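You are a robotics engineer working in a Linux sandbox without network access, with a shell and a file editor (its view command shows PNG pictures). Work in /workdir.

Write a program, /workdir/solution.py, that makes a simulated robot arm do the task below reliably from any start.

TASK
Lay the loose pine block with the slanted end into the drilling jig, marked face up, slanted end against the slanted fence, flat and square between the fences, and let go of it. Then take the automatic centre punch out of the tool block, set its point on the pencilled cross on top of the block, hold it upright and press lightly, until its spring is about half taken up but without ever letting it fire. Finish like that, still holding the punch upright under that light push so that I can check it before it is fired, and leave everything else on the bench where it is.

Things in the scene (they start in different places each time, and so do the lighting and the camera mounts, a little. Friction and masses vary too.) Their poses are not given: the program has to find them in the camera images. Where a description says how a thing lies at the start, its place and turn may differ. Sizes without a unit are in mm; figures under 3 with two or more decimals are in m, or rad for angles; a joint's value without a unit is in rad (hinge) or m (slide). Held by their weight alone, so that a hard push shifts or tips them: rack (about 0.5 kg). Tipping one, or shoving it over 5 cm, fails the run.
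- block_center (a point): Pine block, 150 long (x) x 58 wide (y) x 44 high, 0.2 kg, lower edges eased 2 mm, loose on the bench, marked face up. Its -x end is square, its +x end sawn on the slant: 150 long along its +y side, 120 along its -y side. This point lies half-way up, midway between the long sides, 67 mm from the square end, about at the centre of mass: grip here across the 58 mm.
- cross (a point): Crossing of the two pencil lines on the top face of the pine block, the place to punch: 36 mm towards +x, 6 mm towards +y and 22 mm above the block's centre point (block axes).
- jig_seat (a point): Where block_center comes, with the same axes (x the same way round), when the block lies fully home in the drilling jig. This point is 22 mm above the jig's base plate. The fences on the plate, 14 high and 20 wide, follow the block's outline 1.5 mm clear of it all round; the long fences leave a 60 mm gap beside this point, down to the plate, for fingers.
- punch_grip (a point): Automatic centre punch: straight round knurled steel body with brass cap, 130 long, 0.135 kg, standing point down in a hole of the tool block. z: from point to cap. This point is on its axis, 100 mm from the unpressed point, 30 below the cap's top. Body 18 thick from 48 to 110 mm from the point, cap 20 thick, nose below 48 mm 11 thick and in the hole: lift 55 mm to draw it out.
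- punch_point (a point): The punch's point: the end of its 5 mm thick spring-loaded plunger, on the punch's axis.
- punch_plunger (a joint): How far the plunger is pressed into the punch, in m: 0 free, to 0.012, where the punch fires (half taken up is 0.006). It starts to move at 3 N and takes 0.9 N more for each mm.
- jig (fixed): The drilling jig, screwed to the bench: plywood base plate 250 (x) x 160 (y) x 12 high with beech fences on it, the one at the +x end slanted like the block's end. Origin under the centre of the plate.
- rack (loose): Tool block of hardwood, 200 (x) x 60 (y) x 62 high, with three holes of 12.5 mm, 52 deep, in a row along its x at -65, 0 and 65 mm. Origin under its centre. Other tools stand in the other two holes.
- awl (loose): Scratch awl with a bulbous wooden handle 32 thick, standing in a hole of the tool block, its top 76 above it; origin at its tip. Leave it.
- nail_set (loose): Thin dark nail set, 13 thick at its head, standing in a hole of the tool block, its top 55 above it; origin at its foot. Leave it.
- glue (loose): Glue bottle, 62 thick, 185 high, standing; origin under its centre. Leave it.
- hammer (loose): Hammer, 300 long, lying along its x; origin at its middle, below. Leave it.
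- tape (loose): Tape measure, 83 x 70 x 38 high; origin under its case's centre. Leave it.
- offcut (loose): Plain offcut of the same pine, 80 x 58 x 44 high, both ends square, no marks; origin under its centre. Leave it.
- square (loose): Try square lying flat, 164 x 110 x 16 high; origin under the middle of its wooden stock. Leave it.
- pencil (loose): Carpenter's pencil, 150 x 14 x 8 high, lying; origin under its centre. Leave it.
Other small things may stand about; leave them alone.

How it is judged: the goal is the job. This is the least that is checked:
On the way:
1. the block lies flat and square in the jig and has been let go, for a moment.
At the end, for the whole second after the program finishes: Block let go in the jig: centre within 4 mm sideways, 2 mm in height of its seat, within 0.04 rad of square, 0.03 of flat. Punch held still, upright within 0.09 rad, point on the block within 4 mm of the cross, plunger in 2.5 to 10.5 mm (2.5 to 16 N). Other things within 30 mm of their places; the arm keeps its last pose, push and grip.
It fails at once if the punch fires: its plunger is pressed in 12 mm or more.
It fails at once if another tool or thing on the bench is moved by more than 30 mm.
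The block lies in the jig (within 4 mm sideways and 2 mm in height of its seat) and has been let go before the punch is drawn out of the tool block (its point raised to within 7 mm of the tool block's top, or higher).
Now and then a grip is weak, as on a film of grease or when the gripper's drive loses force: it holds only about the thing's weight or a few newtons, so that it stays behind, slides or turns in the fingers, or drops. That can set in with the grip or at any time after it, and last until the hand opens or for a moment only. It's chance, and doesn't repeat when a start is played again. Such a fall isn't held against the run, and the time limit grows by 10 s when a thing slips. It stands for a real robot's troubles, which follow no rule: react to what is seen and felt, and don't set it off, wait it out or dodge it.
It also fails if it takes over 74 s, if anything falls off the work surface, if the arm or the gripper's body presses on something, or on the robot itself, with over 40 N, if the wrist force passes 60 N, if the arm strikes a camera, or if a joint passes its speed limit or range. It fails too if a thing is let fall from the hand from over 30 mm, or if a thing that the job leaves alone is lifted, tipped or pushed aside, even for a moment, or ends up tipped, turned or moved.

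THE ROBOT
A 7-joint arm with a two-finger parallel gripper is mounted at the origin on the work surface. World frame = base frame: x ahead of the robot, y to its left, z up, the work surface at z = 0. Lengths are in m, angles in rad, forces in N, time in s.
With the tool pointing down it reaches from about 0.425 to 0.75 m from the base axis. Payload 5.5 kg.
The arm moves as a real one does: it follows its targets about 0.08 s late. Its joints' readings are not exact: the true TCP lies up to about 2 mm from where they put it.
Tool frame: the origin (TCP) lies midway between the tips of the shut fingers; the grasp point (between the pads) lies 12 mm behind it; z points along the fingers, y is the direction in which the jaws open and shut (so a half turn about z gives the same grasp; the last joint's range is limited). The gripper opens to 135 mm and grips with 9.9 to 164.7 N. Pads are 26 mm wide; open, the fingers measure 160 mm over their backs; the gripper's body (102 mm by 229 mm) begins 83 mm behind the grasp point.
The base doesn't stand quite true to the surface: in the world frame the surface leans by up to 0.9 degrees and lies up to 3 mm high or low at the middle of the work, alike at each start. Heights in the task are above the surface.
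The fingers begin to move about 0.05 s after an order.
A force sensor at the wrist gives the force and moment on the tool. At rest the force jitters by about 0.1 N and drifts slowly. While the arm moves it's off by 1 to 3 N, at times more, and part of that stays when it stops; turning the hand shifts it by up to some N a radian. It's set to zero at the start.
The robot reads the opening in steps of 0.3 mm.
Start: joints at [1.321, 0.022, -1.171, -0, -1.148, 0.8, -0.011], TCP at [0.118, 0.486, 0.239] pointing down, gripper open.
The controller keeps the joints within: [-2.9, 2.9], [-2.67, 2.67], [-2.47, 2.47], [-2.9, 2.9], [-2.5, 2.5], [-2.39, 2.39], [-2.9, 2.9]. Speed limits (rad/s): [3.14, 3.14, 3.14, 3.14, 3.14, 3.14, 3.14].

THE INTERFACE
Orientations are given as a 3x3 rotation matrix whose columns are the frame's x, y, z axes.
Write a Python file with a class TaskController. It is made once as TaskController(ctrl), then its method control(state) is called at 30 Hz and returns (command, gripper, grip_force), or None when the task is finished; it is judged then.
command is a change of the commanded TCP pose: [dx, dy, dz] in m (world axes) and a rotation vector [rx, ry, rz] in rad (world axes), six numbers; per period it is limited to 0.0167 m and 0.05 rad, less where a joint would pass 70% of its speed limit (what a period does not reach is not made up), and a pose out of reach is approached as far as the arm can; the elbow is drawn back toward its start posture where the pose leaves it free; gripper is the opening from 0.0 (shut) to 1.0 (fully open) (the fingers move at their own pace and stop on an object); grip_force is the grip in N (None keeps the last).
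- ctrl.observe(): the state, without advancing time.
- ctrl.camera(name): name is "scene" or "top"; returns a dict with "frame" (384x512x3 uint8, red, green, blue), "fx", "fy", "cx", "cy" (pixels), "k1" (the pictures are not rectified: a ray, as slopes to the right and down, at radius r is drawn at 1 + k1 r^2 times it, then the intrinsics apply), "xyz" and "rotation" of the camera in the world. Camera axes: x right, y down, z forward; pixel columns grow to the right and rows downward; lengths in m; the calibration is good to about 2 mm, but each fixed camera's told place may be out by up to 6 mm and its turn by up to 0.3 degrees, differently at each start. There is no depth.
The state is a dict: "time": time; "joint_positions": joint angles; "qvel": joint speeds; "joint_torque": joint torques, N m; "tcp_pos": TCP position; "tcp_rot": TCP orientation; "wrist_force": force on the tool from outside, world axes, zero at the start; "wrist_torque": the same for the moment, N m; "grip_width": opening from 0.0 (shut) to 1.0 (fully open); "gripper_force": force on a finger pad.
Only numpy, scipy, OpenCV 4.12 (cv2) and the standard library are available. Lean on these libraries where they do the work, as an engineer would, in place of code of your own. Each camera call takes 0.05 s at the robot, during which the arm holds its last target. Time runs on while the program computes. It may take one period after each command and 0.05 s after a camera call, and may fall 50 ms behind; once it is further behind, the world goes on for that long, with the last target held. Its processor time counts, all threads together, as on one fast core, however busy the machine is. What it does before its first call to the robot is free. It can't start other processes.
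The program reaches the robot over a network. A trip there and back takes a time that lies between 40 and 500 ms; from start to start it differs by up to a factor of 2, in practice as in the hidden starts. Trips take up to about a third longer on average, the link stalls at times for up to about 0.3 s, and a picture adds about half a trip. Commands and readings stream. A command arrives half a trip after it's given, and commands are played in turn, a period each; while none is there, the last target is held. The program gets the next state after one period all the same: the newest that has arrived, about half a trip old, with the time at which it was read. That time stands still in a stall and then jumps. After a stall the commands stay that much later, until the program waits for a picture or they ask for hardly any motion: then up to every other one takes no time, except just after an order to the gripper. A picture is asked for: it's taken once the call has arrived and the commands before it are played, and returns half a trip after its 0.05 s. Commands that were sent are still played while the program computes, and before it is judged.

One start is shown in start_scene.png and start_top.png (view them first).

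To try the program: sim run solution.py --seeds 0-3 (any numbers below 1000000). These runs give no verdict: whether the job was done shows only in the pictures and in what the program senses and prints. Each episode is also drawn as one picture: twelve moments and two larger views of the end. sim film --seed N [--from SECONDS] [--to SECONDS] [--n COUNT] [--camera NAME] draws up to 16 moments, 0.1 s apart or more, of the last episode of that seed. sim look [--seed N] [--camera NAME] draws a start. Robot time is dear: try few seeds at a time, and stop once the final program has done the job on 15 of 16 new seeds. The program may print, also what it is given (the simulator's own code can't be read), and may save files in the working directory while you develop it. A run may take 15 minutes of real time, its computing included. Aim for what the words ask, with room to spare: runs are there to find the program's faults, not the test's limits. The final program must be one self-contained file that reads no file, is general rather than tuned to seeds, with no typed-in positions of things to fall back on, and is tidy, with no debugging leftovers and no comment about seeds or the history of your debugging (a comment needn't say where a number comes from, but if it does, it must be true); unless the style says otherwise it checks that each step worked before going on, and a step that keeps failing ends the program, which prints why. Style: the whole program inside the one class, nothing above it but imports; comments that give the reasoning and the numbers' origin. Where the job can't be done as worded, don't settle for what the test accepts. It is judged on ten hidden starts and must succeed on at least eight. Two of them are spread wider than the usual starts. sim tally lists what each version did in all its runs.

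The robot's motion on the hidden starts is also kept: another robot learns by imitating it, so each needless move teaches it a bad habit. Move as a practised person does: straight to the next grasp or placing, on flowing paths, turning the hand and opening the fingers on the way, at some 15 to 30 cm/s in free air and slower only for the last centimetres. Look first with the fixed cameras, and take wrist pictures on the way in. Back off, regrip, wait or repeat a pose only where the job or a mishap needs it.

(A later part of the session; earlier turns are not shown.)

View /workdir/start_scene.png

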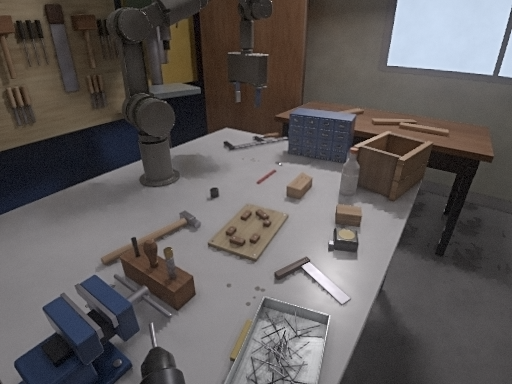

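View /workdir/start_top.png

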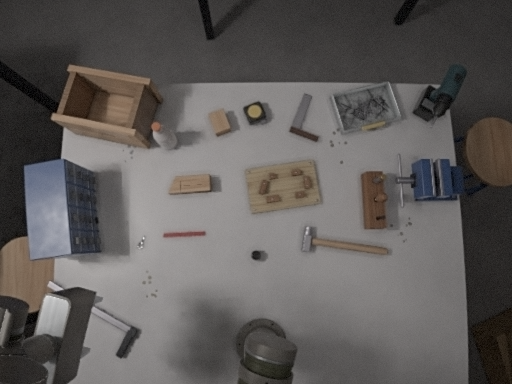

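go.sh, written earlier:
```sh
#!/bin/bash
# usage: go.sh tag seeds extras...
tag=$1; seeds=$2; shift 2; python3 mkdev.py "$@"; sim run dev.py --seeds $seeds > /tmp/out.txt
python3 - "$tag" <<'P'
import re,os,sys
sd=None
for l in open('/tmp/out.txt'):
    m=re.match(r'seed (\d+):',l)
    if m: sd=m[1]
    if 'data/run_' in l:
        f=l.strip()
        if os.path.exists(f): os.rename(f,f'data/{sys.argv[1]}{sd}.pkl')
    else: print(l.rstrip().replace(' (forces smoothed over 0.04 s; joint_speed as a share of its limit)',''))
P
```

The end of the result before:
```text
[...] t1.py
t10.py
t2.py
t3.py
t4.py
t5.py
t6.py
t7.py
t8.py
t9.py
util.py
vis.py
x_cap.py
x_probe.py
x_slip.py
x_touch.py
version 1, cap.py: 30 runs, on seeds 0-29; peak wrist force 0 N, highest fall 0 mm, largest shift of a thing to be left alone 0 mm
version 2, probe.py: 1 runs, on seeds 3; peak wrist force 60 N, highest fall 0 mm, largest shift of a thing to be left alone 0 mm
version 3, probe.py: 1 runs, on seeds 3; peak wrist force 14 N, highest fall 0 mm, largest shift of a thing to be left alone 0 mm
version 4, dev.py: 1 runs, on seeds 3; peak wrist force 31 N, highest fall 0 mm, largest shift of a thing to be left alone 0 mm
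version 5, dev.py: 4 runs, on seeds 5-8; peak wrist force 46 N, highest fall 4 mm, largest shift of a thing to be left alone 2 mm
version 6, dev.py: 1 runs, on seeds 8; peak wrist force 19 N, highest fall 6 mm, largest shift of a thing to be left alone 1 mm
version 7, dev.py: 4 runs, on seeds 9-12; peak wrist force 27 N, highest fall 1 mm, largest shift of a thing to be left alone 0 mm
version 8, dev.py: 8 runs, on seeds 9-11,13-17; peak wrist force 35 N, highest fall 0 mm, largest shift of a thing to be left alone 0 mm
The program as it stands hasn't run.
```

```bash
cd /workdir && cat -n solution.py | sed -n 519,950p
```

```bash
cd /workdir && cat rep.py rv.py off.py util.py
```

```text
   519	    def standing(self, *but):
   520	        things = dict(jig=self.plate, rack=self.rack + self.tools, block=self.block)
   521	        return [(["bench", name], solids) for name, solids in things.items() if name not in but]
   522	
   523	    def orient_jig(self, *views):
   524	        ways = np.array([self.est["jig"], self.est["jig"] @ self.frame(turn=(0, 0, np.pi))])
   525	        scores = sum(self.likeness(self.edge_maps(view), self.fences, self.est["bench"] @ ways) for view in views)
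   526	        self.note("jig way", scores[0] - scores[1])
   527	        self.sightings = {k: m for k, m in self.sightings.items() if "jig" not in k}
   528	        self.declare("jig", ways[scores.argmax()], self.prior["jig"][1])
   529	
   530	    def find_punch(self, top, scene):
   531	        def colour(view, x, heights):
   532	            pixels = self.project(view["camera"], self.apply(self.pose("bench", "rack"), [(x, 0, z) for z in heights]))
   533	            return self.sample(view["rgb"], pixels[None])[0].mean(0) / view["white"]
   534	
   535	        def score(x):
   536	            brass = sum(colour(view, x, (0.128, 0.135, 0.142)) @ (-0.5, 1, -0.5) for view in (top, scene))
   537	            return brass + 0.3 * colour(scene, x, (0.08, 0.09, 0.1)) @ (-0.6, 0, 1)
   538	
   539	        self.note("punch", np.round(np.diff(np.sort([score(x) for x in self.HOLES]))[-1], 3))
   540	        return max(self.HOLES, key=score)
   541	
   542	    def map_obstacles(self, *views):
   543	        def seen(view, image, cells, z):
   544	            points = self.apply(self.est["bench"], np.c_[self.grid[tuple(cells.T)], np.full(len(cells), z)])
   545	            column, row = self.project(view["camera"], points).round().astype(int).T
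   546	            return image[row.clip(0, len(image) - 1), column.clip(0, image.shape[1] - 1)]
   547	
   548	        self.relief = np.zeros(self.grid.shape[:2], np.float32)
   549	        everywhere = np.argwhere(np.linalg.norm(self.grid, axis=2) < 0.95)
   550	        for sign, foot, gap in ((-1, 0.085, 9), (1, 0.012, 3)):
   551	            masks = [cv2.morphologyEx(np.uint8(sign * view["hue"] > 0.13), cv2.MORPH_CLOSE, np.ones((gap, gap)))
   552	                     for view in views]
   553	            cells = everywhere
   554	            for z in np.arange(foot, 0.24, 0.008):
   555	                for view, mask in zip(views, masks):
   556	                    cells = cells[seen(view, mask, cells, z) > 0]
   557	                if z > 0.11:
   558	                    self.relief[tuple(cells.T)] = z + 0.008
   559	        for name, solids in (("jig", self.plate), ("rack", self.rack), ("block", self.block)):
   560	            self.relief[cv2.dilate(self.footprint(name, solids[0]), np.ones((9, 9))) > 0] = 0
   561	        orange = np.min([seen(view, view["rgb"] @ (1, -1, 0) / view["white"], everywhere, 0.178) for view in views], 0)
   562	        if orange.max() > 0.2:
   563	            self.relief[np.linalg.norm(self.grid - self.grid[tuple(everywhere[orange.argmax()])], axis=2) < 0.036] = 0.185
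   564	        self.paint("jig", self.plate + self.fences)
   565	        self.paint("rack", self.rack + [tool for x, tool in zip(self.HOLES, self.tools) if x != self.hole])
   566	        others = self.relief.copy()
   567	        self.paint("rack", self.tools)
   568	        self.relief = others
   569	
   570	    def footprint(self, name, solid):
   571	        corners = (self.apply(self.est[name], solid["starts"])[:, :2] - self.grid[0, 0]) / self.CELL
   572	        hull = cv2.convexHull(np.int32(np.round(16 * corners[:, ::-1])))
   573	        return cv2.fillConvexPoly(np.zeros(self.relief.shape, np.uint8), hull, 1, shift=4)
   574	
   575	    def paint(self, name, solids):
   576	        for solid in solids:
   577	            top = self.apply(self.est[name], solid["starts"])[:, 2].max()
   578	            self.relief = np.maximum(self.relief, np.float32(top) * self.footprint(name, solid))
   579	        self.keep_out = cv2.dilate(self.relief, cv2.getStructuringElement(cv2.MORPH_ELLIPSE, (7, 7)))
   580	
   581	    def see_hand(self, view, others, reaches=(2.5, 1.5), holding=None):
   582	        self.looks += 1
   583	        hand = [self.tcp(), "hand %d" % self.looks]
   584	        self.declare(hand[1], np.eye(4), [0.0006] * 3 + [0.002] * 3)
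   585	        seen, rest = self.hand_shape()
   586	        others = others + [(hand, rest)] + ([(hand + [holding[0]], holding[1])] if holding else [])
   587	        for reach in reaches:
   588	            support = self.sight(view, hand, seen, others, reach)
   589	            self.solve(scale=reach / 4)
   590	        self.note("hand", support)
   591	        return hand, [(hand, seen + rest)]
   592	
   593	    def see_block_gripped(self):
   594	        view = self.picture("scene")
   595	        hand, fingers = self.see_hand(view, self.standing())
   596	        points = np.array([(0, 0, 0), (-0.06, 0, 0), (0.06, 0, 0)])
   597	        axes = self.pose("bench", "block")[:3, :3].T[[0, 2, 2]]
   598	        self.ties = [(hand + ["held"], ["bench", "block", self.moved], points, axes, 0.0006)]
   599	        self.solve()
   600	        for reach in (2, 1.5):
   601	            self.sight(view, hand + ["held"], self.block, fingers + self.standing("block"), reach, creases=True)
   602	            self.solve()
   603	        self.note("held", self.difference(self.prior["held"][0], self.est["held"]))
   604	
   605	    def find_slip(self, view, hand, name, solids, slides, drops, turns):
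   606	        moves = np.array([(0, 0, 0), *product(slides, drops, turns)])
   607	        T, pads = np.tile(np.eye(4), (len(moves), 1, 1)), np.array([0, 0, -0.012])
   608	        T[:, :3, :3] = Rotation.from_euler("y", moves[:, 2]).as_matrix()
   609	        T[:, :3, 3] = np.insert(moves[:, :2], 1, 0, axis=1) + pads - T[:, :3, :3] @ pads
   610	        side = self.apply(np.linalg.inv(self.tcp()), self.est["scene"][:3, 3])[1]
   611	        in_front = [solid for solid in sum(self.hand_shape(), []) if solid["centre"][1] * np.sign(side) > -0.02]
   612	        scores = self.likeness(self.edge_maps(view, True, [(hand, in_front)]), solids, self.pose(*hand) @ T @ self.est[name])
   613	        self.note("slip?", name, scores[0], scores.max(), moves[scores.argmax()] * 1e3)
   614	        self.dbg = T[scores.argmax()] @ self.est[name], scores[0], scores.max()
   615	        return T[scores.argmax()] @ self.est[name] if scores.max() > 1.25 * scores[0] else None
   616	
   617	    def see_block_carried(self):
   618	        before = self.seated()
   619	        view = self.picture("scene")
   620	        self.tare()
   621	        hand, fingers = self.see_hand(view, self.standing("block"), holding=("held", self.block))
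   622	        moved = self.find_slip(view, hand, "held", self.block, np.arange(-0.006, 0.007, 0.003),
   623	                               np.arange(0, 0.026, 0.0025), np.arange(-0.4, 0.41, 0.04))
   624	        if moved is None:
   625	            self.declare("slip", np.eye(4), [0.0005, 0, 0.002, 0, 0.01, 0])
   626	        else:
   627	            print("Block: it has moved in the fingers")
   628	            self.declare("slip", np.linalg.inv(self.est["held"]) @ moved, [0.003, 0, 0.003, 0, 0.04, 0])
   629	        for reach in (1.5, 1.2):
   630	            self.sight(view, hand + ["held", "slip"], self.block, fingers + self.standing("block"), reach, creases=True)
   631	            self.solve(scale=reach / 4)
   632	        self.note("carried", self.difference(before, self.seated(hand[1])), self.difference(np.eye(4), self.est["slip"]))
   633	        return hand[1]
   634	
   635	    def find_resting(self, last, views, reach, turn):
   636	        maps = [self.edge_maps(view, True, [([self.tcp()], sum(self.hand_shape(), []))]) for view in views]
   637	
   638	        def resting(places, steps):
   639	            T = np.tile(np.eye(4), (len(places), 1, 1))
   640	            T[:, :2, 3], T[:, :3, :3] = places[:, :2], Rotation.from_euler("z", places[:, 2]).as_matrix()
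   641	            ground = self.relief_at(self.relief, self.apply(T, self.underside)[..., :2]).clip(max=0.062)
   642	            slopes = np.array(list(product(np.linspace(-0.3, 0.3, steps), np.linspace(-0.5, 0.5, steps))))
   643	            rises = np.float32(slopes @ self.underside[:, :2].T)
   644	            lifts = np.array([(ground - rise).max(1) for rise in rises]) + 0.002 * abs(slopes).sum(1)[:, None]
   645	            T[:, 2, 3] = lifts.min(0)
   646	            T[:, :3, :3] = T[:, :3, :3] @ Rotation.from_euler("yx", np.arctan(slopes[lifts.argmin(0)]) * (-1, 1)).as_matrix()
   647	            return T
   648	
   649	        def misfit(places, steps=17):
   650	            T = self.est["bench"] @ resting(places.T, steps)
   651	            return -np.mean([self.likeness(m, self.block, T) for m in maps], 0)
   652	
   653	        last = np.linalg.inv(self.est["bench"]) @ last
   654	        centre, span = np.r_[last[:2, 3], np.arctan2(last[1, 0], last[0, 0])], np.array([reach, reach, turn])
   655	        n = 2 * int(min(reach / 0.003, 9)) + 1
   656	        guesses = centre + span * np.mgrid[-1:1:n * 1j, -1:1:n * 1j, -1:1:(n - 6) * 1j].reshape(3, -1).T
   657	        best = guesses[np.argsort(misfit(guesses.T, 7))[:40]]
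   658	        fit = differential_evolution(misfit, np.c_[centre - 1.2 * span, centre + 1.2 * span], init=best, maxiter=12,
   659	                                     tol=0, rng=0, polish=False, vectorized=True, updating="deferred")
   660	        self.note("resting fit", -fit.fun, (fit.x - centre) * 1e3)
   661	        if -fit.fun < 0.3 and len(views) > 1:
   662	            raise self.GiveUp("the block is lost from view or has fallen on its side")
   663	        return resting(fit.x[None], 33)[0]
   664	
   665	    def see_punch(self):
   666	        before = self.on_cross(self.yaw)
   667	        view = self.picture("scene")
   668	        hand, fingers = self.see_hand(view, self.standing())
   669	        moved = self.find_slip(view, hand, "punch", self.punch, np.arange(-0.006, 0.007, 0.002), [0],
   670	                               np.arange(-0.3, 0.31, 0.02))
   671	        self.archive("punch")
   672	        if moved is not None:
   673	            self.declare("punch", moved, [0.003, 0.0003, 0, 0.003, 0.04, 0])
   674	        for reach in (2, 1.2):
   675	            self.sight(view, hand + ["punch"], self.punch, fingers, reach)
   676	            self.solve(["punch"], reach / 4)
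   677	        self.note("after punch", self.difference(before, self.on_cross(self.yaw, hand[1])))
   678	        return hand[1]
   679	
   680	    # ------------------------------------------------------------------ vision
   681	
   682	    def picture(self, camera):
   683	        shot = self.ctrl.camera(camera)
   684	        self.state = self.ctrl.observe()
   685	        if camera not in self.est:
   686	            told = np.eye(4)
   687	            told[:3, :3], told[:3, 3] = shot["rotation"], shot["xyz"]
   688	            self.declare(camera, told, [0.003] * 6)
   689	            self.lens[camera] = (shot["fx"], shot["fy"]), (shot["cx"], shot["cy"]), shot["k1"]
   690	        rgb = shot["frame"].astype(np.float32)
   691	        luma, warmth = cv2.cvtColor(rgb, cv2.COLOR_RGB2GRAY), rgb[..., 0] - rgb[..., 2]
   692	        bench = self.project(camera, np.mgrid[0.25:0.75:0.02, -0.45:0.45:0.02, 0:1].reshape(3, -1).T)[None]
   693	        warmth -= np.median(self.sample(warmth / (luma + 1), bench)) * luma
   694	        return dict(camera=camera, rgb=rgb, white=np.median(self.sample(luma, bench)), image=np.dstack([luma, warmth]),
   695	                    hue=warmth / (cv2.GaussianBlur(luma, None, 1.2) + 5))
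   696	
   697	    @staticmethod
   698	    def sample(image, pixels, how=cv2.INTER_LINEAR):
   699	        return cv2.remap(image, pixels.astype(np.float32), None, how, borderMode=cv2.BORDER_REPLICATE)
   700	
   701	    def project(self, camera, points):
   702	        T, (focal, centre, k1) = self.est[camera], self.lens[camera]
   703	        ray = (np.asarray(points) - T[:3, 3]) @ T[:3, :3]
   704	        x, y = ray[..., 0] / ray[..., 2], ray[..., 1] / ray[..., 2]
   705	        stretch = 1 + k1 * np.minimum(x * x + y * y, 2)
   706	        return np.stack([x * stretch * focal[0] + centre[0], y * stretch * focal[1] + centre[1]], -1)
   707	
   708	    def across(self, camera, points, normals):
   709	        d = (self.project(camera, points[:, None] + 1e-5 * np.eye(4, 3, -1)) * normals[:, None]).sum(2)
   710	        return d[:, 0], (d[:, 1:] - d[:, :1]) / 1e-5
   711	
   712	    def search(self, view, outline, height, turn, taken):
   713	        grid = self.grid[40:230, 35:-35]
   714	        wood = np.clip(view["hue"] / 0.14 - 0.3, 0, 1)
   715	        footprint = np.min([self.sample(wood, self.project(view["camera"], self.apply(
   716	            self.est["bench"], np.dstack([grid, np.full(grid.shape[:2], z)])))) for z in (0, height)], 0)
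   717	        allowed = abs(np.linalg.norm(grid, axis=2) - 0.57) < 0.26
   718	        for name, radius in taken:
   719	            allowed &= np.linalg.norm(grid - self.est[name][:2, 3], axis=2) > radius
   720	        outline = np.asarray(outline) / 1e3 / self.CELL
   721	        half = int(np.linalg.norm(outline, axis=1).max()) + 6
   722	        best = (-1, None)
   723	        for yaw in np.arange(0, turn, np.radians(7.5)):
   724	            inside = np.zeros((2 * half + 1,) * 2, np.uint8)
   725	            corners = outline @ self.frame(turn=(0, 0, yaw))[:2, :2].T
   726	            cv2.fillConvexPoly(inside, np.int32(np.round(16 * (corners[:, ::-1] + half))), 1, shift=4)
   727	            ring = cv2.dilate(inside, cv2.getStructuringElement(cv2.MORPH_ELLIPSE, (11, 11))) - inside
   728	            score = cv2.filter2D(footprint, -1, np.float32(inside / inside.sum() - ring / ring.sum())) * allowed
   729	            at = np.unravel_index(score.argmax(), score.shape)
   730	            if score[at] > best[0]:
   731	                best = score[at], self.frame((*grid[at], 0), (0, 0, yaw))
   732	        return best
   733	
   734	    def silhouettes(self, view, things, margin):
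   735	        mask = np.zeros(view["image"].shape[:2], np.uint8)
   736	        for chain, solids in things:
   737	            for solid in solids:
   738	                corners = self.project(view["camera"], self.apply(self.pose(*chain), solid["starts"]))
   739	                cv2.fillConvexPoly(mask, cv2.convexHull(np.int32(corners.round())), 1)
   740	        return cv2.dilate(mask, np.ones((2 * margin + 1,) * 2)) > 0
   741	
   742	    def edge_maps(self, view, only_new=False, hidden=()):
   743	        images = [view["image"]]
   744	        if only_new:
   745	            before = self.before[view["camera"]]
   746	            images.append(images[0] - before * np.median(images[0][::4, ::4, 0] / (before[::4, ::4, 0] + 1)))
   747	        maps = []
   748	        for image in images:
   749	            gx, gy = (cv2.Scharr(image * np.float32((1, 1.5)), -1, dx, 1 - dx, scale=1 / 32) for dx in (1, 0))
   750	            maps.append(np.dstack([p[..., 0] + p[..., 1] for p in (gy * gy, -2 * gx * gy, gx * gx)]))
   751	        return view["camera"], maps, np.float32(~self.silhouettes(view, hidden, 1))
   752	
   753	    def likeness(self, edge_maps, solids, poses):
   754	        camera, maps, open_view = edge_maps
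   755	        eyes = np.einsum("nji,nj->ni", poses[:, :3, :3], self.est[camera][:3, 3] - poses[:, :3, 3])
   756	        total, weight = 0, 10
   757	        for solid in solids:
   758	            shown = (eyes @ solid["normals"].T > solid["offsets"])[:, solid["faces"]].sum(2)
   759	            shown = shown == 1 if len(solid["normals"]) > 6 else shown > 0
   760	            used = shown.any(0)
   761	            starts, ends = (np.float32(self.project(camera, self.apply(poses, solid[k][used]))) for k in ("starts", "ends"))
   762	            run = ends - starts
   763	            length = np.hypot(run[..., 0], run[..., 1]) + 1e-6
   764	            x, y = run[..., 0] / length, run[..., 1] / length
   765	            for t in np.linspace(0.08, 0.92, 7):
   766	                found = [self.sample(m, starts + t * run) for m in maps]
   767	                strength = np.sqrt(np.min([f[..., 0] * x * x + f[..., 1] * x * y + f[..., 2] * y * y for f in found], 0).clip(0))
   768	                share = shown[:, used] * length * self.sample(open_view, starts + t * run) / 7
   769	                total += (share * strength / (strength + 8)).sum(1)
   770	                weight += share.sum(1)
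   771	        return total / weight
   772	
   773	    def hidden(self, camera, points, things):
   774	        covered = np.zeros(len(points), bool)
   775	        for chain, solids in things:
   776	            back = np.linalg.inv(self.pose(*chain))
   777	            local, eye = self.apply(back, points), self.apply(back, self.est[camera][:3, 3])
   778	            for solid in solids:
   779	                a, b = (p @ solid["normals"].T - solid["offsets"] + 2e-4 for p in (local, eye))
   780	                t = a / (a - b + 1e-12)
   781	                covered |= np.where(a > b, t, 0).max(1).clip(0) < np.where(a <= b, t, 1).min(1).clip(max=1)
   782	        return covered
   783	
   784	    def edges(self, camera, chain, solids, others, creases):
   785	        T, eye = self.pose(*chain), self.est[camera]
   786	        rows = [np.zeros((0, 7))]
   787	        for solid in solids:
   788	            facing = solid["normals"] @ self.apply(np.linalg.inv(T), eye[:3, 3]) > solid["offsets"]
   789	            shown = facing[solid["faces"]].sum(1)
   790	            starts, ends, centre = (self.project(camera, self.apply(T, solid[k])) for k in ("starts", "ends", "centre"))
   791	            for e in np.flatnonzero((shown == 1) | (shown == 2) & creases):
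   792	                run = ends[e] - starts[e]
   793	                length = np.hypot(*run)
   794	                n = int((length - 2) / 4)
   795	                if n > 0:
   796	                    normal = np.array([run[1], -run[0]]) / length
   797	                    normal *= np.copysign(1, normal @ (starts[e] - centre))
   798	                    t = 0.5 + (np.arange(n) - (n - 1) / 2) * 4 / length
   799	                    points = solid["starts"][e] + t[:, None] * (solid["ends"][e] - solid["starts"][e])
   800	                    rows.append(np.c_[points, np.tile([*normal, min(1, 2 / n), shown[e] - 1], (n, 1))])
   801	        rows = np.vstack(rows)
   802	        points = self.apply(T, rows[:, :3])
   803	        pixel = np.linalg.norm(points - eye[:3, 3], axis=1)[:, None] / self.lens[camera][0][0]
   804	        aside = np.vstack([points + k * pixel * (rows[:, 3:5] @ eye[:3, :2].T) for k in (-2, 0, 2)])
   805	        rows = rows[~self.hidden(camera, points, [(chain, solids)]) & ~self.hidden(camera, aside, others).reshape(3, -1).any(0)]
   806	        return rows[:, :3], rows[:, 3:5], rows[:, 5], rows[:, 6] > 0
   807	
   808	    def contrast(self, view, pixels, normals, reach, wood):
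   809	        t = np.arange(-reach - 4, reach + 4.1, 0.25)
   810	        line = pixels[:, None] + t[:, None] * normals[:, None]
   811	        along = (normals[:, ::-1] * (1, -1))[:, None]
   812	        profile = np.mean([self.sample(view["image"], line + k * along, cv2.INTER_CUBIC)
   813	                           for k in (-1.5, -0.5, 0.5, 1.5)], 0)
   814	        light, warm = (4 * gaussian_filter1d(profile[..., c], s, order=1)[:, 16:-16] for c, s in ((0, 2), (1, 6)))
   815	        return t[16:-16], np.where(wood[:, None], -3 * warm.clip(max=0), np.hypot(light, 2 * warm))
   816	
   817	    def sight(self, view, chain, solids, others, reach, creases=False, wood=False):
   818	        camera = view["camera"]
   819	        points, normals, weight, crease = self.edges(camera, chain, solids, others, creases)
   820	        key = (camera, *(link for link in chain if isinstance(link, str)))
   821	        self.sightings.pop(key, None)
   822	        if len(points) < 3:
   823	            return 0.0
   824	        T = self.pose(*chain)
   825	        world = self.apply(T, points)
   826	        across, gradient = self.across(camera, world, normals)
   827	        t, g = self.contrast(view, self.project(camera, world), normals, reach, wood & ~crease)
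   828	        peaks = (g[:, 1:-1] >= g[:, :-2]) & (g[:, 1:-1] > g[:, 2:])
   829	        merit = peaks * g[:, 1:-1] * np.exp(-0.5 * (t[1:-1] / reach) ** 2)
   830	        best = merit.argmax(1) + 1
   831	        a, b, c = (g[np.arange(len(g)), best + k] for k in (-1, 0, 1))
   832	        offset = t[best] + np.clip((a - c) / (2 * (a - 2 * b + c) - 1e-9), -0.5, 0.5) / 4
   833	        ok = merit.max(1) > 5
   834	        if wood:
   835	            side = abs(gradient @ T[:3, 2]) * 2 * solids[0]["centre"][2]
   836	            ok &= ~crease | (side > 2.5)
   837	            weight = weight * np.where((points[:, 2] < 1e-3) & (side > 2.5), 0.3, 1)
   838	        self.sightings[key] = dict(camera=camera, chain=chain, points=points[ok], normals=normals[ok], rim=~crease[ok],
   839	                                   found=(across + offset)[ok], weight=weight[ok] / 0.2 ** 2, swell=0.0)
   840	        return np.mean(ok & (abs(offset) < 0.8))
   841	
   842	    # --------------------------------------------------------------- estimator
   843	
   844	    def declare(self, name, T, spread):
   845	        self.est[name], self.prior[name] = T.copy(), (T.copy(), np.maximum(spread, 1e-6))
   846	
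   847	    def archive(self, name):
   848	        if name in self.est:
   849	            old = "%s %d" % (name, len(self.est))
   850	            self.est[old], self.prior[old] = self.est[name], self.prior[name]
   851	
   852	            def renamed(links):
   853	                return [old if isinstance(link, str) and link == name else link for link in links]
   854	
   855	            self.sightings = {tuple(renamed(key)): dict(m, chain=renamed(m["chain"])) for key, m in self.sightings.items()}
   856	            self.ties = [(renamed(one), renamed(other), *rest) for one, other, *rest in self.ties]
   857	
   858	    def pose(self, *chain):
   859	        T = np.eye(4)
   860	        for link in chain:
   861	            T = T @ (self.est[link] if isinstance(link, str) else link)
   862	        return T
   863	
   864	    def solve(self, free=None, scale=0.4):
   865	        free = free or list(self.est)
   866	        slot = {name: slice(6 * i, 6 * i + 6) for i, name in enumerate(free)}
   867	
   868	        def jacobian(chain, points, gradient):
   869	            J, F = np.zeros((len(points), 6 * len(free))), np.eye(4)
   870	            for link in chain:
   871	                F = F @ self.pose(link)
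   872	                if isinstance(link, str) and link in slot:
   873	                    J[:, slot[link]] = np.c_[gradient @ F[:3, :3], np.cross(points - F[:3, 3], gradient) @ F[:3, :3]]
   874	            return J
   875	
   876	        for _ in range(3):
   877	            weight = np.concatenate([self.prior[name][1] for name in free]) ** -2
   878	            H = np.diag(weight)
   879	            g = -weight * np.concatenate([self.difference(self.prior[name][0], self.est[name]) for name in free])
   880	            for m in self.sightings.values():
   881	                points = self.apply(self.pose(*m["chain"]), m["points"])
   882	                across, gradient = self.across(m["camera"], points, m["normals"])
   883	                miss = m["found"] - across
   884	                J = jacobian(m["chain"], points, gradient) - jacobian([m["camera"]], points, gradient)
   885	                w = m["weight"] / (1 + ((miss - m["swell"] * m["rim"]) / scale) ** 2)
   886	                rim = w * m["rim"]
   887	                total, common = rim.sum() + 0.3 ** -2, J.T @ rim
   888	                m["swell"] = rim @ miss / total
   889	                H += J.T @ (J * w[:, None]) - np.outer(common, common) / total
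   890	                g += J.T @ (w * miss) - common * m["swell"]
   891	            for one, other, points, directions, spread in self.ties:
   892	                a, b = self.apply(self.pose(*one), points), self.apply(self.pose(*other), points)
   893	                J = (jacobian(one, a, directions) - jacobian(other, b, directions)) / spread
   894	                H += J.T @ J
   895	                g += J.T @ ((b - a) * directions).sum(1) / spread
   896	            step = np.linalg.solve(H, g)
   897	            for name in free:
   898	                self.est[name] = self.est[name] @ self.frame(*step[slot[name]].reshape(2, 3))
   899	
   900	    # ---------------------------------------------------------------- geometry
   901	
   902	    @staticmethod
   903	    def frame(at=(0, 0, 0), turn=(0, 0, 0)):
   904	        T = np.eye(4)
   905	        T[:3, :3], T[:3, 3] = cv2.Rodrigues(np.array(turn, float))[0], at
   906	        return T
   907	
   908	    @staticmethod
   909	    def apply(T, points):
   910	        shift = T[:, None, :3, 3] if T.ndim == 3 else T[:3, 3]
   911	        return np.asarray(points) @ np.swapaxes(T[..., :3, :3], -1, -2) + shift
   912	
   913	    @staticmethod
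   914	    def difference(A, B):
   915	        D = np.linalg.inv(A) @ B
   916	        return np.r_[D[:3, 3], Rotation.from_matrix(D[:3, :3]).as_rotvec()]
   917	
   918	    @staticmethod
   919	    def box(length, width, x=0, y=0):
   920	        return np.array([(-1, -1), (1, -1), (1, 1), (-1, 1)]) * (length, width) / 2 + (x, y)
   921	
   922	    @staticmethod
   923	    def disc(diameter, x=0):
   924	        a = np.arange(16) * np.pi / 8
   925	        return np.c_[np.cos(a), np.sin(a)] * diameter / 2 + (x, 0)
   926	
   927	    @staticmethod
   928	    def prism(outline, bottom, top):
   929	        outline = np.asarray(outline) / 1e3
   930	        n = len(outline)
   931	        i, j = np.arange(n), (np.arange(n) + 1) % n
   932	        low, high = (np.c_[outline, np.full(n, z / 1e3)] for z in (bottom, top))
   933	        sides = np.cross(low[j] - low, (0, 0, 1))
   934	        normals = np.vstack([sides / np.linalg.norm(sides, axis=1)[:, None], (0, 0, 1), (0, 0, -1)])
   935	        return dict(normals=normals, offsets=(normals * np.vstack([low, high[0], low[0]])).sum(1),
   936	                    starts=np.vstack([high, low, low[j]]), ends=np.vstack([high[j], low[j], high[j]]),
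   937	                    faces=np.c_[np.tile(i, 3), np.r_[np.full(n, n), np.full(n, n + 1), j]],
   938	                    centre=(low + high).mean(0) / 2)
   939	
   940	    def hand_shape(self):
   941	        half, z = 1e3 * self.width() / 2, self.BODY_Z
   942	        angles = np.linspace(0, np.pi / 2, 4)
   943	        outline = [corner + 12 * np.array([np.cos(a), np.sin(a)])
   944	                   for k, corner in enumerate(self.box(43, 203)) for a in np.pi * (1 + k / 2) + angles]
   945	        seen = [self.prism(outline, z - 122, z)]
   946	        seen += [self.prism(self.box(25, 11.6, 0, s * (half + 7)), -95, z + 112) for s in (-1, 1)]
   947	        rest = [self.prism(self.box(56, 42, 0, s * (half + 21)), z, -95) for s in (-1, 1)]
   948	        rest += [self.prism(self.box(36, 30, -51), -150, -95), self.prism(self.box(8, 8, -38, 18), -240, -125),
   949	                 self.prism(self.disc(60), -400, z - 122)]
   950	        return seen, rest
```

```text
from off import *
class Rep:
    def __init__(s,fn):
        s.log,s.pics,s.est=pickle.load(open(fn,'rb')); s.i=0
    def camera(s,n):
        p=s.pics[s.i]; assert p[0]==n,(p[0],n); s.st=p[2]; s.i+=1; return p[1]
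    def observe(s): return s.st
def replay(fn,cls=None,verbose=False):
    r=Rep(fn); c=(cls or solution.TaskController)(r); c.views=[]
    pic=c.picture
    def picture(n): v=pic(n); c.views.append(dict(v,image=v['image'].copy())); return v
    c.picture=picture
    if verbose: c.note=pr
    c.survey(); c.target=c.tcp(); B=c.pose('bench','block')
    st=r.pics[2][2]; flip=0 if st['tcp_rot'][:,0]@B[:3,0]>0 else np.pi
    grip=c.frame((0,0,.016),(0,0,flip))@c.down
    c.take_block(grip) if hasattr(c,'take_block') else c.declare("held", np.linalg.inv(grip), [0.01, 0.0002, 0.005, 0.003, 0.02, 0.003])
    c.see_block_gripped(*([] if hasattr(c,'take_block') else [np.eye(4)])); e=c.see_block_carried()
    c.err=c.difference(c.pose('bench','jig',c.frame(c.SEAT)),c.pose(r.est['truth'],e,'held','slip'))*1e3 if 'truth' in r.est else None
    c.e=e;c.r=r
    return c
def show(c,view,keys,half=45,z=8,cen=None):
    ms=[c.sightings[k] for k in keys if k in c.sightings]
    U=[c.project(view['camera'],c.apply(c.pose(*m['chain']),m['points'])) for m in ms]
    ce=((np.vstack(U).min(0)+np.vstack(U).max(0))/2).round().astype(int)
    im=cv2.copyMakeBorder(np.clip(view['rgb'][...,::-1]*(190/view['white']),0,255).astype(np.uint8),half,half,half,half,0)[ce[1]:ce[1]+2*half,ce[0]:ce[0]+2*half]
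    im=cv2.resize(im,None,fx=z,fy=z,interpolation=cv2.INTER_CUBIC)
    for m,u in zip(ms,U):
        for p,n,d in zip(u,m['normals'],m['found']-(u*m['normals']).sum(1)):
            a=(p-ce+half+.5)*z; t=n[::-1]*[1,-1]*z; b=a+n*d*z
            cv2.line(im,tuple((a-t).astype(int)),tuple((a+t).astype(int)),(0,255,0),1); cv2.circle(im,tuple(b.astype(int)),2,(0,0,255),-1)
    return im
if __name__=='__main__':
    from rv import grid
    ims=[]
    for sd in (11,17,16,10):
        c=replay(f'data/g{sd}.pkl'); print(sd,c.err[:3],[(k,(c.difference(np.eye(4),c.est[k])*1e3).round(1)) for k in c.est if 'hand' in k])
        ims+=[show(c,c.views[0],['blocktop'],32,6),show(c,c.views[1],['blockscene'],32,6),show(c,c.views[2],['hand 2','blockscene'],96,2),show(c,c.views[3],['hand 3','jigscene'],64,3),show(c,c.views[1],['jigscene'],64,3)]
    grid(ims,5)
from util import *
import sys
def crops(fn,half=55,z=4):
    log,pics,est=pickle.load(open(fn,'rb')); ims=[]
    for n,d,st,i in pics[2:]:
        if n!='scene': continue
        u=proj(d,st['tcp_pos']+[0,0,.03]).astype(int)
        f=cv2.copyMakeBorder(d['frame'],half,half,half,half,0)[u[1]:u[1]+2*half,u[0]:u[0]+2*half,::-1]
        ims.append(cv2.resize(f,None,fx=z,fy=z,interpolation=cv2.INTER_CUBIC))
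    return ims
def grid(ims,n,fn='/tmp/a.png'):
    ims=ims+[ims[0]*0]*(-len(ims)%n); cv2.imwrite(fn,np.vstack([np.hstack(ims[i:i+n]) for i in range(0,len(ims),n)]))
def trace(fn,a,b,step=1):
    log=pickle.load(open(fn,'rb'))[0]
    for st,T,o,g in log[::step]:
        if a<=st['time']<=b: print('%.2f'%st['time'],(T[:3,3]*1e3).round(1),((st['tcp_pos']-T[:3,3])*1e3).round(1),st['wrist_force'].round(1),st['wrist_torque'].round(2),round(o*1e3),round(st['grip_width']*135,1),round(st['gripper_force'],1))
from util import *
import importlib,solution,time
class Fake:
    def __init__(s,d): s.d=d
    def camera(s,n): return s.d[n]
    def observe(s): return s.d['st']
def pr(*a): print(*[round(float(x),3) if isinstance(x,(float,np.floating)) else (x*1e3).round(1) if isinstance(x,np.ndarray) and x.shape==(6,) else x for x in a],end=' | ')
def start(sd,verbose=False):
    c=solution.TaskController(Fake(load(sd))); c.state=c.ctrl.observe()
    if verbose: c.note=pr
    c.survey(); c.target=c.tcp(); return c
if __name__=='__main__':
  E=[]
  for sd in range(30):
    t=time.process_time(); print(sd,end=' '); c=start(sd,True); r,g=c.choose_block_grip(); c.opening=.082; p=c.pose('bench','block',r,g); c.route(p,.08,0,.045); t=time.process_time()-t
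    c.target=p; c.declare('held',np.linalg.inv(g),[1]*6); c.opening=.058;c.route(c.raised(c.seated(),.038),.056+g[2,3],.035,.002,c.apply(c.est['held'],c.underside))
    print(round(t,2)); E.append(np.r_[c.difference(c.prior['scene'][0],c.est['scene']),c.difference(c.prior['top'][0],c.est['top']),c.difference(c.prior['bench'][0],c.est['bench'])[2:5]]*1e3)
  print(np.mean(E,0).round(1),np.std(E,0).round(1),sep='\n')
import pickle,cv2,numpy as np
from scipy.spatial.transform import Rotation as Ro
np.set_printoptions(precision=4,suppress=True,linewidth=200)
def load(s): return pickle.load(open(f'/workdir/data/s{s}.pkl','rb'))
def proj(c,P):
    q=(np.asarray(P,float)-c['xyz'])@c['rotation']; n=q[...,:2]/q[...,2:]
    n=n*(1+c['k1']*(n**2).sum(-1,keepdims=True))
    return n*[c['fx'],c['fy']]+[c['cx'],c['cy']]
def ortho(c,z,x0=0.25,x1=0.95,y0=-0.7,y1=0.7,r=0.001):
    X,Y=np.meshgrid(np.arange(x1,x0,-r),np.arange(y1,y0,-r),indexing='ij')
    u=proj(c,np.dstack([X,Y,X*0+z])).astype(np.float32)
    return cv2.remap(c['frame'],u[...,0],u[...,1],cv2.INTER_CUBIC)
```

```bash
cd /workdir && ./go.sh h 8,12,4,17 x_slip.py
```

```text
seed 8: ran (21.36 s, 0.79 s of it while the program computed)
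  peaks: {'wrist_N': 12.74, 'joint_speed': 0.3}
  printed:
    0.29 jig way 0.2009
    0.29 hand 0.9744
    0.29 punch 0.084
    0.29 grip 0.05 0.016 3.1416 6.4726
    0.29 route 0 137 0.2438
    6.76 closed 0.0578 30.0004 [ 0.07  2.74 -1.89]
    7.10 hand 0.8824
    7.10 held [-0.26  0.1   0.12 -1.34  2.82  0.67]
    7.10 route 0 74 0.072
    9.93 hand 0.9091
    9.93 slip? held 0.5444 0.5455 [ -3.   0. -40.]
    9.93 carried [-0.11  0.06 -0.56  0.63 13.33  1.03] [ 0.   -0.   -1.02 -0.   -9.85  0.  ]
    12.82 seat True 0.0 [-0.09 -0.04  0.72 -0.03 -1.05 -0.31] [-0.57  3.14  3.29]
    12.82 placed [ 0.1  -0.04 -0.72  0.03 -1.05  0.31]
    13.12 route 0 62 0.154
    15.57 closed 0.0178 60.0223 [ 0.63  0.23 -1.61]
    15.57 route 0 54 0.169
    17.77 hand 0.7895
    17.77 slip? punch 0.5564 0.5709 [-6.  0. 80.]
    17.77 after punch [ 0.56 -0.1   0.37  0.17 -0.74  0.82]
    19.40 press True 0.005 [-0.31  0.18  4.59 -0.19 -1.75  0.18] [-0.19  0.24  7.66]
    19.92 hand 0.8108
    19.92 slip? punch 0.5601 0.5666 [  0.   0. -20.]
    19.92 after punch [ 0.47 -0.23  0.68 -0.31 -0.03  0.57]
    19.92 final [   0.47   -0.37   -6.49   -2.47    2.01 2080.3 ] 0.0027 8.7384
seed 12: ran (20.37 s, 0.74 s of it while the program computed)
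  peaks: {'wrist_N': 7.11, 'joint_speed': 0.33}
  printed:
    0.23 jig way 0.2855
    0.23 hand 0.8974
    0.23 punch 0.11
    0.23 grip 0.05 0.016 0 6.0987
    0.23 route 0 69 0.2436
    4.31 closed 0.0578 29.9857 [-0.14  1.56 -1.9 ]
    4.58 hand 0.8182
    4.58 held [-1.36 -0.02  0.35  0.08 -0.36 -0.3 ]
    4.58 route 0 72 0.072
    7.35 hand 0.8261
    7.35 slip? held 0.518 0.5357 [  0.   0. -40.]
    7.35 carried [-1.47  0.42  1.24 -0.04 11.52  3.25] [ 0.1  -0.    1.01  0.    7.95  0.  ]
    9.46 seat True 0.0002 [ 0.03  0.19 -1.57 -0.03 -1.19 -0.02] [-0.85  0.76  3.9 ]
    9.46 placed [-0.   -0.19  1.57 -0.02  1.19  0.02]
    9.63 route 0 100 0.154
    13.29 closed 0.0178 60.0222 [0.18 0.62 0.99]
    13.29 route 0 99 0.169
    16.94 hand 0.8684
    16.94 slip? punch 0.4943 0.5076 [-2.  0.  0.]
    16.94 after punch [-0.4  -0.24  0.63 -0.27  0.16 -0.3 ]
    18.49 press True 0.0051 [-0.27  0.72  5.01  0.29 -0.84 -2.04] [-0.42  0.08  7.18]
    18.97 hand 0.9167
    18.97 slip? punch 0.5078 0.5126 [  0.   0. -20.]
    18.97 after punch [-0.08 -0.01  0.05  0.41  0.78 -0.76]
    18.97 final [   0.88   -0.32   -6.97   -1.98    0.57 2169.5 ] 0.0009 8.3752
seed 4: ran (18.01 s, 0.82 s of it while the program computed)
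  peaks: {'wrist_N': 10.77, 'joint_speed': 0.39}
  printed:
    0.29 jig way 0.3243
    0.29 hand 0.9487
    0.29 punch 0.116
    0.29 grip -0.02 0.016 3.1416 3.1129
    0.29 route 0 67 0.2437
    3.85 closed 0.0578 29.9483 [-0.65  1.68 -1.47]
    4.22 hand 0.7778
    4.22 held [ 1.67 -0.01  0.18  0.21  3.14  0.2 ]
    4.22 route 0 80 0.072
    7.22 hand 0.8846
    7.22 slip? held 0.5593 0.5593 [0. 0. 0.]
    7.22 carried [ 1.33 -1.74  2.32 -0.18 13.18 -2.  ] [ 0.12 -0.    1.38 -0.   -8.86 -0.  ]
    9.66 seat True 0.0 [-0.54  0.04 -0.    0.13 -1.19 -0.91] [-0.35 -0.84  3.63]
    9.66 placed [ 0.56  0.04 -0.   -0.12 -1.19  0.91]
    9.86 route 0 61 0.154
    12.19 closed 0.0178 61.0284 [ 0.52  0.17 -0.48]
    12.19 route 0 58 0.169
    14.37 hand 0.85
    14.37 slip? punch 0.4738 0.4738 [0. 0. 0.]
    14.37 after punch [ 0.49 -0.07  0.21  0.45 -0.8   0.63]
    16.09 press True 0.0049 [-0.28 -0.13  5.93  0.8  -2.18  0.44] [-0.41  0.78  7.12]
    16.60 hand 0.8947
    16.60 slip? punch 0.5199 0.5226 [  2.   0. -20.]
    16.60 after punch [ 0.11 -0.13  0.25  0.31 -0.65  0.81]
    16.60 final [   0.02   -0.27   -7.61   -2.69    2.47 2488.31] 0.0035 9.1229
seed 17: ran (55.6 s, 1.19 s of it while the program computed)
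  peaks: {'wrist_N': 25.7, 'joint_speed': 0.33}
  printed:
    0.25 jig way 0.2974
    0.25 hand 0.8462
    0.25 punch 0.063
    0.25 grip 0 0.016 3.1416 5.1103
    0.25 route 0 135 0.2436
    5.54 closed 0.0578 29.9647 [ 0.08 -1.23  0.21]
    5.70 hand 0.9123
    5.70 held [ 5.02  0.02 -1.89 -0.72  4.54  0.5 ]
    5.70 route 0 87 0.072
    9.17 hand 0.9483
    9.17 slip? held 0.5685 0.5701 [ -3.   0. -40.]
    9.17 carried [ 3.46 -0.18  2.36  0.9   6.98  2.01] [ 0.31 -0.    0.8   0.   -3.14  0.  ]
    11.44 seat True 0.0 [ 0.14  0.03 -0.9  -0.02 -0.77  0.94] [-0.48  1.08  3.27]
    11.44 placed [-0.13  0.02  0.9   0.02 -0.77 -0.94]
    11.64 route 0 70 0.154
    14.27 closed 0.0184 10.4454 [0.18 0.06 0.03]
    14.27 route 0 60 0.169
    16.65 hand 0.8293
    16.65 slip? punch 0.5615 0.6221 [ 2.  0. 20.]
    16.65 after punch [-3.43 -0.08  0.34 -0.36  4.32  0.54]
    18.28 press True 0.0049 [-0.48  0.08  4.45  0.58 -2.21 -1.16] [-0.06  0.83  7.06]
    18.77 hand 0.9024
    18.77 slip? punch 0.6075 0.6075 [0. 0. 0.]
    18.77 after punch [ 3.89 -0.13  0.37 -0.12 -5.77  0.28]
    18.77 final [   2.77   -2.93   -6.07    3.09   -0.51 2323.25] 0.002 8.5984
    Punch: it has shifted off the cross
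    18.77 route 0 55 0.169
    23.49 restored [-0.3  -0.17 -0.48  0.47 -1.44 -1.02] [-1.22 -0.33  9.47]
    24.23 closed 0.0178 60.1194 [2.1  0.46 0.03]
    24.23 route 0 60 0.169
    26.48 hand 0.925
    26.48 slip? punch 0.5752 0.6228 [ 2.  0. 20.]
    26.48 after punch [-2.96 -0.18  0.43  0.22  3.3   0.25]
    28.48 press True 0.005 [-0.49  0.17  7.34  0.78 -1.98 -0.6 ] [-0.48 -0.04  7.16]
    28.98 hand 0.925
    28.98 slip? punch 0.5661 0.5691 [ -4.   0. 100.]
    28.98 after punch [ 3.24 -0.02  0.05  0.62 -4.87  0.14]
    28.98 final [   2.48   -2.75   -9.65    2.45   -0.19 2321.5 ] 0.0017 8.6525
    Punch: it has shifted off the cross
    28.98 route 0 54 0.169
    33.89 restored [-0.2  -0.18  2.12  0.29 -1.64 -0.33] [-1.38 -0.02 11.09]
    34.60 closed 0.0178 60.1267 [ 1.17  0.08 -1.07]
    34.60 route 0 60 0.169
    36.83 hand 0.9
    36.83 slip? punch 0.5579 0.619 [ 2.  0. 20.]
    36.83 after punch [-3.31 -0.13  0.37 -0.04  2.05  0.28]
    38.77 press True 0.0057 [-0.53  0.19  7.39  0.53 -2.29 -1.23] [-0.19  1.19  8.33]
    39.27 hand 0.9
    39.27 slip? punch 0.5748 0.5766 [-2.  0. 40.]
    39.27 after punch [ 3.41  0.12 -0.2   0.21 -3.33 -0.07]
    39.27 final [   2.69   -3.13  -10.07    0.79   -0.21 2321.25] 0.0003 9.0804
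    Punch: it has shifted off the cross
    39.27 route 0 54 0.169
    40.62 GRIP CHANGE 44.8521 17.8199
    40.74 GRIP CHANGE 60.0158 17.8199
    43.62 restored [-0.04 -0.14 -4.58  0.17 -1.04 -0.66] [-1.46 -0.57  8.4 ]
    44.34 closed 0.0178 60.0258 [-0.16  0.2   0.33]
    44.34 route 0 60 0.169
    46.58 hand 0.9
    46.58 slip? punch 0.552 0.6242 [  6.   0. -40.]
    46.58 after punch [-4.14 -0.    0.18  0.01 13.65  0.62]
    48.66 press True 0.0054 [-0.69  0.41  5.61  0.32 -1.6  -1.66] [ 1.67 -0.5   7.2 ]
    49.13 hand 0.878
    49.13 slip? punch 0.5767 0.5782 [-4.  0. 60.]
    49.13 after punch [  4.12  -0.01   0.12   0.06 -16.08   0.15]
    49.13 final [   2.79   -2.72   -8.28   15.67   -5.79 2321.3 ] 0.0116 9.5172
    Punch: it has shifted off the cross
    49.13 route 0 54 0.169
    53.86 restored [-0.48 -0.19 -0.16  0.04 -2.06 -0.49] [-1.76 -0.05 11.86]
    Stopped: the punch could not be set on the cross in four tries
seed 4 drawn, picture: /workdir/pics/film_54_4.png
seed 8 drawn, picture: /workdir/pics/film_54_8.png
seed 12 drawn, picture: /workdir/pics/film_54_12.png
seed 17 drawn, picture: /workdir/pics/film_54_17.png
4 run
```

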